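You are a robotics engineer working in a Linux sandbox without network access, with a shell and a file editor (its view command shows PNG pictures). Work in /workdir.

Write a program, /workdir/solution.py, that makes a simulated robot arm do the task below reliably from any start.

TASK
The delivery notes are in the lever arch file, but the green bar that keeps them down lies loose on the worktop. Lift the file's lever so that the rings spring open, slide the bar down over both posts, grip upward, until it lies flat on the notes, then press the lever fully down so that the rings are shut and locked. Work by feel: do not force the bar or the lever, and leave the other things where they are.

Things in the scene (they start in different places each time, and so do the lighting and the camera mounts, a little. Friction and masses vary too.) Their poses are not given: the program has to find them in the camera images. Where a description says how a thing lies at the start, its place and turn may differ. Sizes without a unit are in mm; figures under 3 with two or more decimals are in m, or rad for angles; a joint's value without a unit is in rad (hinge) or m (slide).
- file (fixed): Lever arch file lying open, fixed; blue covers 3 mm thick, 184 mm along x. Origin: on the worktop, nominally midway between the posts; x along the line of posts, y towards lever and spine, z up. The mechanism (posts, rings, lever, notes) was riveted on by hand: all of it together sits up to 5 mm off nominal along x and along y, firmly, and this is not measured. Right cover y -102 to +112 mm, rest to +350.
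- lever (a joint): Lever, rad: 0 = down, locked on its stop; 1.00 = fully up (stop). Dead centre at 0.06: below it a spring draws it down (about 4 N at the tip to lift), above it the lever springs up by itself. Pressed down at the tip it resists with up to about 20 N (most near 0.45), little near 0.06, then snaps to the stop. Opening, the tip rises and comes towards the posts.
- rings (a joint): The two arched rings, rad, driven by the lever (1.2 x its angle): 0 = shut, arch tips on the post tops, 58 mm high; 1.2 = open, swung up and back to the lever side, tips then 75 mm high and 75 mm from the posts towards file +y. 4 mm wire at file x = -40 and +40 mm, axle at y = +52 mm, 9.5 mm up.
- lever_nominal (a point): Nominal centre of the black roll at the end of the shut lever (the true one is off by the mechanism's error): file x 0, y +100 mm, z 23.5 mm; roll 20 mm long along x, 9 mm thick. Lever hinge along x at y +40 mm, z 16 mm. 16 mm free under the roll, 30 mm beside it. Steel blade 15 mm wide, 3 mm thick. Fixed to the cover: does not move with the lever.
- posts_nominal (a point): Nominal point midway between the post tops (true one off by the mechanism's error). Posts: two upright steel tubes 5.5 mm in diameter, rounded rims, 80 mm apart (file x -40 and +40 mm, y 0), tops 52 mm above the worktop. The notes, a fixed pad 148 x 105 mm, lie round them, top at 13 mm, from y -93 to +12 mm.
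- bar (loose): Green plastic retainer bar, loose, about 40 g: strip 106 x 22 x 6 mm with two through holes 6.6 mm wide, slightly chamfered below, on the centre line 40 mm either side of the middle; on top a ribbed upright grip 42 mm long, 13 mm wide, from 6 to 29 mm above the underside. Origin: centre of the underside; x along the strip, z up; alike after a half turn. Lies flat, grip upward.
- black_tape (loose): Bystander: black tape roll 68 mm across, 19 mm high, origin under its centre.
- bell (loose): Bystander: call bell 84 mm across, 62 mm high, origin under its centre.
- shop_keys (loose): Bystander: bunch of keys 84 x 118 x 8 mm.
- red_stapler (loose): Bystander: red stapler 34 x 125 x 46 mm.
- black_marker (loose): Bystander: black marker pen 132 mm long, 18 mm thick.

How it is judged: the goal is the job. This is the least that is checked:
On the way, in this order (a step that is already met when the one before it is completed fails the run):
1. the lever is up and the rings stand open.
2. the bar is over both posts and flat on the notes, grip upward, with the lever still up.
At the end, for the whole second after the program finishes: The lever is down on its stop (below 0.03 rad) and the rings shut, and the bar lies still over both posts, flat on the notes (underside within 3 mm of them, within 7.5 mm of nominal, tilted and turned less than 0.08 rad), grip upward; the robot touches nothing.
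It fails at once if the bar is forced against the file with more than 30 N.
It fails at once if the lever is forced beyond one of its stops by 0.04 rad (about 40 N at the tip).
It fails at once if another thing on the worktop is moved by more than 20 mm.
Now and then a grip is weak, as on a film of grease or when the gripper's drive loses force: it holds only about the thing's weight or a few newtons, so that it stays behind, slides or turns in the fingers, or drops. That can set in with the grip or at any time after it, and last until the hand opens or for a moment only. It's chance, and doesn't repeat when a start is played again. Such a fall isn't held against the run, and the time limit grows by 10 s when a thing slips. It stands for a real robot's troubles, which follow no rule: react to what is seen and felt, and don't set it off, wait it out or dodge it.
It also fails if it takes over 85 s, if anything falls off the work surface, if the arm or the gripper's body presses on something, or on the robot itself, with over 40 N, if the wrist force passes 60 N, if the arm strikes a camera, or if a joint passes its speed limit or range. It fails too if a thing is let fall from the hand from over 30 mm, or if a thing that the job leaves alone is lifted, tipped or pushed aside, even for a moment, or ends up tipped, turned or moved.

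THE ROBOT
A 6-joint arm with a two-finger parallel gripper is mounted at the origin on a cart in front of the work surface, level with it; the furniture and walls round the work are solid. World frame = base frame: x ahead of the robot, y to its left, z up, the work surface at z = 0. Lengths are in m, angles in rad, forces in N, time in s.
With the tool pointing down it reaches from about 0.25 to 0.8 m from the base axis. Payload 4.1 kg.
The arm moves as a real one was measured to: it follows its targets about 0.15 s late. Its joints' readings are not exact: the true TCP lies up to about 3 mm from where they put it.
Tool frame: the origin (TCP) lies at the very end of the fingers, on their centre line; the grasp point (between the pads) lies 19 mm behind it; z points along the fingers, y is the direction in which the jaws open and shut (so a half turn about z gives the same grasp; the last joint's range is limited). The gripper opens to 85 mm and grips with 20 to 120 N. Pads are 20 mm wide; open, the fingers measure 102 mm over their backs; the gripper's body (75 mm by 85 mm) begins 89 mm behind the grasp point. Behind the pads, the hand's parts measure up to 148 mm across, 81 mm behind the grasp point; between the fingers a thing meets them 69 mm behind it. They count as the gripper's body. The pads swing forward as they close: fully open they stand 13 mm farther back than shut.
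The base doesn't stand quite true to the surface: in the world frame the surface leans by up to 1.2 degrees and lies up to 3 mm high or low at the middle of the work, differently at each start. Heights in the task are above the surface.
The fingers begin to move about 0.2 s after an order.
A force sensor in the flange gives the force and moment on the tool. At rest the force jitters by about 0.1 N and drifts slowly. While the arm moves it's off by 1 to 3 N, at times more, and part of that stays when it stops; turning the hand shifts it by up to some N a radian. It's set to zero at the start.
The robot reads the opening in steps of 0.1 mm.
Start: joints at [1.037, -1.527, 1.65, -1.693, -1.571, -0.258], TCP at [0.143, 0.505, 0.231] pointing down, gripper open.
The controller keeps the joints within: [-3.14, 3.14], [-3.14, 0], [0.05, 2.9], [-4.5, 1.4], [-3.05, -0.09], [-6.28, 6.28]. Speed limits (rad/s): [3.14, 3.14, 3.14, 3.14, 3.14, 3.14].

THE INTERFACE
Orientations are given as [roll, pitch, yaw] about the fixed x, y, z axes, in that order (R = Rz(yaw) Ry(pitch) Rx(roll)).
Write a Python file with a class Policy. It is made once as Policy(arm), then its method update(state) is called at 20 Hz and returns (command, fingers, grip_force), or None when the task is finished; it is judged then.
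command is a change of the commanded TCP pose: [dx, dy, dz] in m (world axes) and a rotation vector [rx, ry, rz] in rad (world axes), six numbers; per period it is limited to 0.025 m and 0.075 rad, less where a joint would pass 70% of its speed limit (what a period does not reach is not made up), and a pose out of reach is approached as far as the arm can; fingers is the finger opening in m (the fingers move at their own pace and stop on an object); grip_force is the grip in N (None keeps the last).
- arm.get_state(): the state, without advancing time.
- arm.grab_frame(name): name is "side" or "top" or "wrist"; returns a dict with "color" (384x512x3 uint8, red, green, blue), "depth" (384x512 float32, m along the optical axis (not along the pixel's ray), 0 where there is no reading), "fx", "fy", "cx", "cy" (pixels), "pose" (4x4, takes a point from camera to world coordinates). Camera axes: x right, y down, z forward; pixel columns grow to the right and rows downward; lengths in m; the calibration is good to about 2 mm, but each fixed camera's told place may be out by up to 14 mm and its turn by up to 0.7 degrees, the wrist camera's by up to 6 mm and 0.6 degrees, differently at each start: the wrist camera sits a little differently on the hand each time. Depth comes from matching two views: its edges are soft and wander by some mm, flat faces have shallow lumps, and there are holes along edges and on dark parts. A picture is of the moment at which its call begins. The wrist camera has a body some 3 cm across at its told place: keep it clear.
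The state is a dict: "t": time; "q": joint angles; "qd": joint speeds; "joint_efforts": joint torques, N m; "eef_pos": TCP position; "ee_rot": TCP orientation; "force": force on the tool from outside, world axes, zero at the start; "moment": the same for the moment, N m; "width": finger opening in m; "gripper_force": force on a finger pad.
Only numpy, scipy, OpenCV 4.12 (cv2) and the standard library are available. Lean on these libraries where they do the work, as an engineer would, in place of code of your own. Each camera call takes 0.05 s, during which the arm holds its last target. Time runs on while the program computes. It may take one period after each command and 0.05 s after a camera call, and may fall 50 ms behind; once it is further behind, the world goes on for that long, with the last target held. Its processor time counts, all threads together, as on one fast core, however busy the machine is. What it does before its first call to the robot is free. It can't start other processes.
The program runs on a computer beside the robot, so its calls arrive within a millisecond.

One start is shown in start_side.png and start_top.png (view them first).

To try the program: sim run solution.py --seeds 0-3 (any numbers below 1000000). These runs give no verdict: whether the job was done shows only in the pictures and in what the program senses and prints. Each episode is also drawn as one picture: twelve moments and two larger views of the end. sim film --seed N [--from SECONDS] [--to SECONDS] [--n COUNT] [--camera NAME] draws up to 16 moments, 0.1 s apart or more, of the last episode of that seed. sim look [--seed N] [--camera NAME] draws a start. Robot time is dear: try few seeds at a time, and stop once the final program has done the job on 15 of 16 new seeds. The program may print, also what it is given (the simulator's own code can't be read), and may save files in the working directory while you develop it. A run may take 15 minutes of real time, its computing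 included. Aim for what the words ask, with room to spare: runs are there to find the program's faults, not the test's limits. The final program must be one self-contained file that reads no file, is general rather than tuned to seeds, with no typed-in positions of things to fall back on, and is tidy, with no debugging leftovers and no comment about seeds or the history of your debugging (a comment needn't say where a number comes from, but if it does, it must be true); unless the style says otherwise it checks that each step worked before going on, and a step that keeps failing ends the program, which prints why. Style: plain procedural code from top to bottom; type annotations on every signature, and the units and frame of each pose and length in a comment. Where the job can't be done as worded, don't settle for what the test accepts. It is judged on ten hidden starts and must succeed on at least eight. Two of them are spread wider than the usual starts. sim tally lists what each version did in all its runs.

View /workdir/start_side.png

View /workdir/start_top.png

```bash
cd /workdir; ls -la; sim --help; sim run --help; sim look --help; sim film --help; nproc; python3 -c "import matplotlib, PIL"
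```

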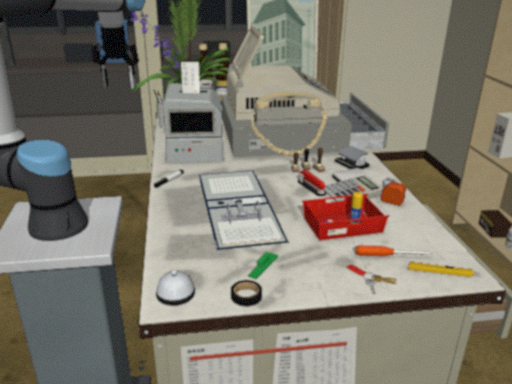

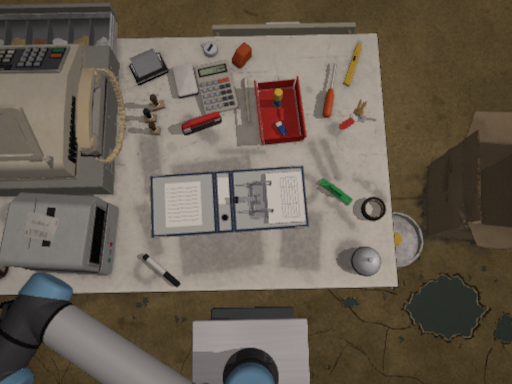

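```text
total 596
drwxr-xr-x  3 agent agent   4096 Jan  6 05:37 .
drwxr-xr-x 23 root  root    4096 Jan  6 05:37 ..
drwxr-xr-x  2 agent agent   4096 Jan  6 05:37 pics
-rw-r--r--  1 agent agent 333281 Jan  1  1970 start_side.png
-rw-r--r--  1 agent agent 259636 Jan  1  1970 start_top.png
usage: sim [-h] {run,look,film,tally} ...

positional arguments:
  {run,look,film,tally}

options:
  -h, --help            show this help message and exit
usage: sim run [-h] [--seeds SEEDS] [--film] program

positional arguments:
  program

options:
  -h, --help     show this help message and exit
  --seeds SEEDS
  --film
usage: sim look [-h] [--seed SEED] [--camera CAMERA]

options:
  -h, --help       show this help message and exit
  --seed SEED
  --camera CAMERA
usage: sim film [-h] [--seed SEED] [--from START] [--to STOP] [--n N]
                [--camera CAMERA]

options:
  -h, --help       show this help message and exit
  --seed SEED
  --from START
  --to STOP
  --n N
  --camera CAMERA
4
Traceback (most recent call last):
  File "<string>", line 1, in <module>
    import matplotlib, PIL
ModuleNotFoundError: No module named 'matplotlib'
```

```bash
cd /workdir; for s in 1 2 3 4 5 6; do sim look --seed $s --camera top; done; sim look --seed 1 --camera wrist; ls pics; python3 -c "import cv2, scipy; print(cv2.__version__, scipy.__version__)"; sim tally
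```

```text
picture: /workdir/pics/look_1.png
picture: /workdir/pics/look_2.png
picture: /workdir/pics/look_3.png
picture: /workdir/pics/look_4.png
picture: /workdir/pics/look_5.png
picture: /workdir/pics/look_6.png
picture: /workdir/pics/look_7.png
look_1.png
look_2.png
look_3.png
look_4.png
look_5.png
look_6.png
look_7.png
4.12.0 1.16.1
no runs yet
```

```bash
cd /workdir; python3 -c "
import cv2,numpy as np
im=[cv2.imread(f'pics/look_{i}.png') for i in range(1,8)]
print([i.shape for i in im])
im=[cv2.resize(i,(512,384)) for i in im]
im.append(im[-1]*0);im.append(im[-1]*0)
cv2.imwrite('m.png',np.vstack([np.hstack(im[k:k+3]) for k in (0,3,6)]))"
```

View /workdir/m.png

```text
[(384, 512, 3), (384, 512, 3), (384, 512, 3), (384, 512, 3), (384, 512, 3), (384, 512, 3), (384, 512, 3)]
```

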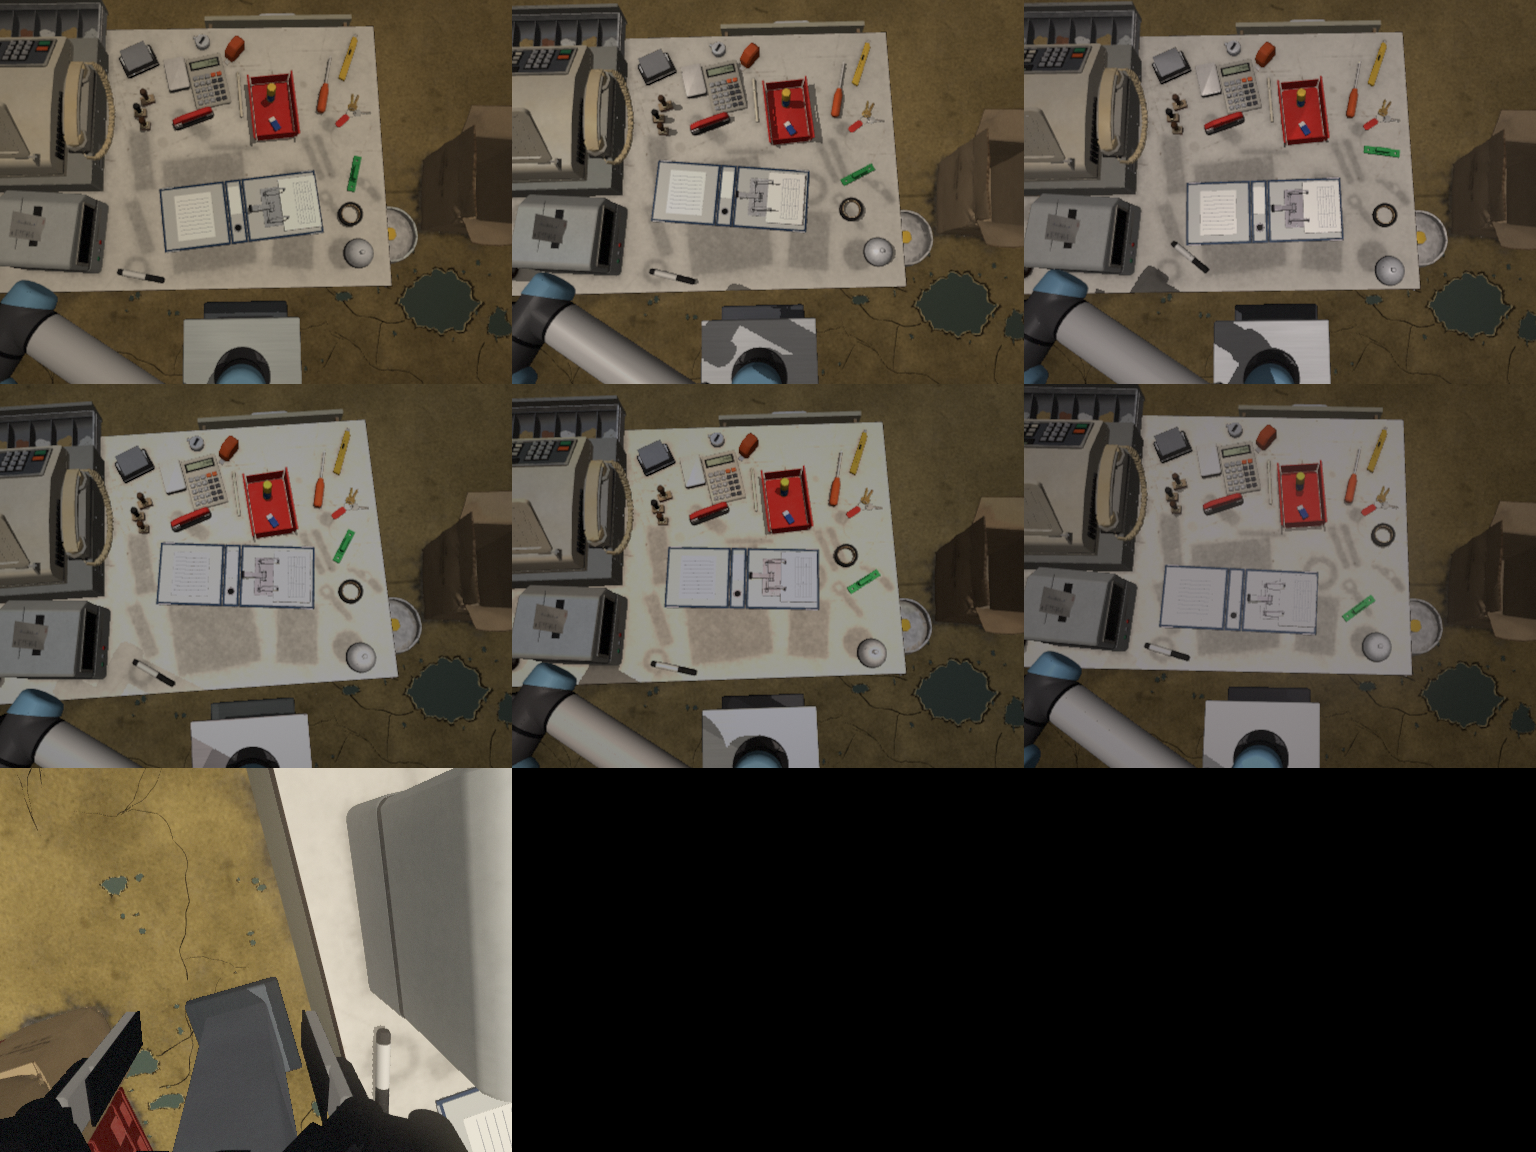

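```bash
cd /workdir; mkdir -p d; cat > ex0.py <<'E'
import numpy as np, pickle, time
from scipy.spatial.transform import Rotation as R
class Policy:
    def __init__(s,arm):
        s.arm=arm
    def update(s,st):
        d={n:s.arm.grab_frame(n) for n in('side','top','wrist')}
        d['st']=st
        pickle.dump(d,open(f'/workdir/d/start_{int(time.time()*1000)}.pkl','wb'))
        np.set_printoptions(precision=4,suppress=True)
        print(st)
        for n in('side','top','wrist'):
            print(n,d[n]['fx'],d[n]['fy'],d[n]['cx'],d[n]['cy']);print(d[n]['pose'])
        T=np.eye(4);T[:3,:3]=R.from_euler('xyz',st['ee_rot']).as_matrix();T[:3,3]=st['eef_pos']
        print(np.linalg.inv(T)@d['wrist']['pose'])
        return None
E
sim run ex0.py --seeds 1-2; ls d pics
```

```text
seed 1: ran (1.45 s)
  peaks (forces smoothed over 0.04 s; joint_speed as a share of its limit): {'wrist_N': 0.02, 'joint_speed': 0.0}
  printed:
    {'t': 0.0, 'q': array([ 1.0369, -1.5271,  1.6496, -1.6932, -1.5708, -0.2581]), 'qd': array([-0.0003,  0.0002, -0.0012,  0.0004,  0.0008,  0.0008]), 'joint_efforts': array([ -0.4626, -24.5171, -22.9639,  -2.5688,   0.0219,   0.0399]), 'eef_pos': array([0.143 , 0.5051, 0.2312]), 'ee_rot': array([-3.1416,  0.0001,  1.295 ]), 'force': array([0., 0., 0.]), 'moment': array([0.007 , 0.0046, 0.0026]), 'gripper_force': 0.0, 'width': 0.085412}
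    side 496.84314418186386 496.84314418186386 252.91299522339168 197.85320245633102
    [[ 0.9878 -0.0998  0.1199  0.3416]
     [-0.1533 -0.4774  0.8652 -1.1934]
     [-0.0291 -0.873  -0.4869  0.6803]
     [ 0.      0.      0.      1.    ]]
    top 475.5888190154211 475.5888190154211 255.19004695898704 194.04048574516554
    [[-0.0187 -0.9859  0.1663  0.258 ]
     [-0.9998  0.0186 -0.0026 -0.0241]
     [-0.0005 -0.1664 -0.9861  1.3445]
     [ 0.      0.      0.      1.    ]]
    wrist 358.53837620959473 358.53837620959473 250.5431958118264 194.29575609361973
    [[ 0.9618 -0.263  -0.0758  0.1783]
     [-0.2737 -0.9238 -0.2678  0.5827]
     [ 0.0005  0.2783 -0.9605  0.418 ]
     [ 0.      0.      0.      1.    ]]
    [[-0.0015 -0.9605 -0.2782  0.0842]
     [ 1.     -0.0016  0.0001  0.0128]
     [-0.0005 -0.2782  0.9605 -0.1868]
     [ 0.      0.      0.      1.    ]]
seed 2: ran (1.45 s)
  peaks (forces smoothed over 0.04 s; joint_speed as a share of its limit): {'wrist_N': 0.02, 'joint_speed': 0.0}
  printed:
    {'t': 0.0, 'q': array([ 1.0369, -1.5271,  1.6496, -1.6932, -1.5708, -0.2581]), 'qd': array([-0.0001, -0.0004,  0.0008,  0.0002,  0.0008, -0.0008]), 'joint_efforts': array([  0.1439, -25.5015, -22.8882,  -2.5368,  -0.0056,  -0.0308]), 'eef_pos': array([0.143 , 0.5051, 0.2312]), 'ee_rot': array([-3.1416,  0.0001,  1.295 ]), 'force': array([0., 0., 0.]), 'moment': array([-0.0001,  0.001 ,  0.0008]), 'gripper_force': 0.0, 'width': 0.085412}
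    side 496.84314418186386 496.84314418186386 252.91299522339168 197.85320245633102
    [[ 0.9876 -0.0772  0.1369  0.3353]
     [-0.1568 -0.4257  0.8912 -1.2034]
     [-0.0105 -0.9016 -0.4325  0.6556]
     [ 0.      0.      0.      1.    ]]
    top 475.5888190154211 475.5888190154211 255.19004695898704 194.04048574516554
    [[-0.0257 -0.9777  0.2083  0.2242]
     [-0.9994  0.0301  0.018  -0.056 ]
     [-0.0239 -0.2077 -0.9779  1.3765]
     [ 0.      0.      0.      1.    ]]
    wrist 358.53837620959473 358.53837620959473 250.5431958118264 194.29575609361973
    [[ 0.9618 -0.263  -0.0758  0.1782]
     [-0.2737 -0.9238 -0.2678  0.5827]
     [ 0.0005  0.2783 -0.9605  0.418 ]
     [ 0.      0.      0.      1.    ]]
    [[-0.0015 -0.9605 -0.2782  0.0843]
     [ 1.     -0.0016  0.      0.0128]
     [-0.0005 -0.2782  0.9605 -0.1868]
     [ 0.      0.      0.      1.    ]]
2 run
d:
start_1799213891132.pkl
start_1799213891265.pkl

pics:
look_1.png
look_2.png
look_3.png
look_4.png
look_5.png
look_6.png
look_7.png
```

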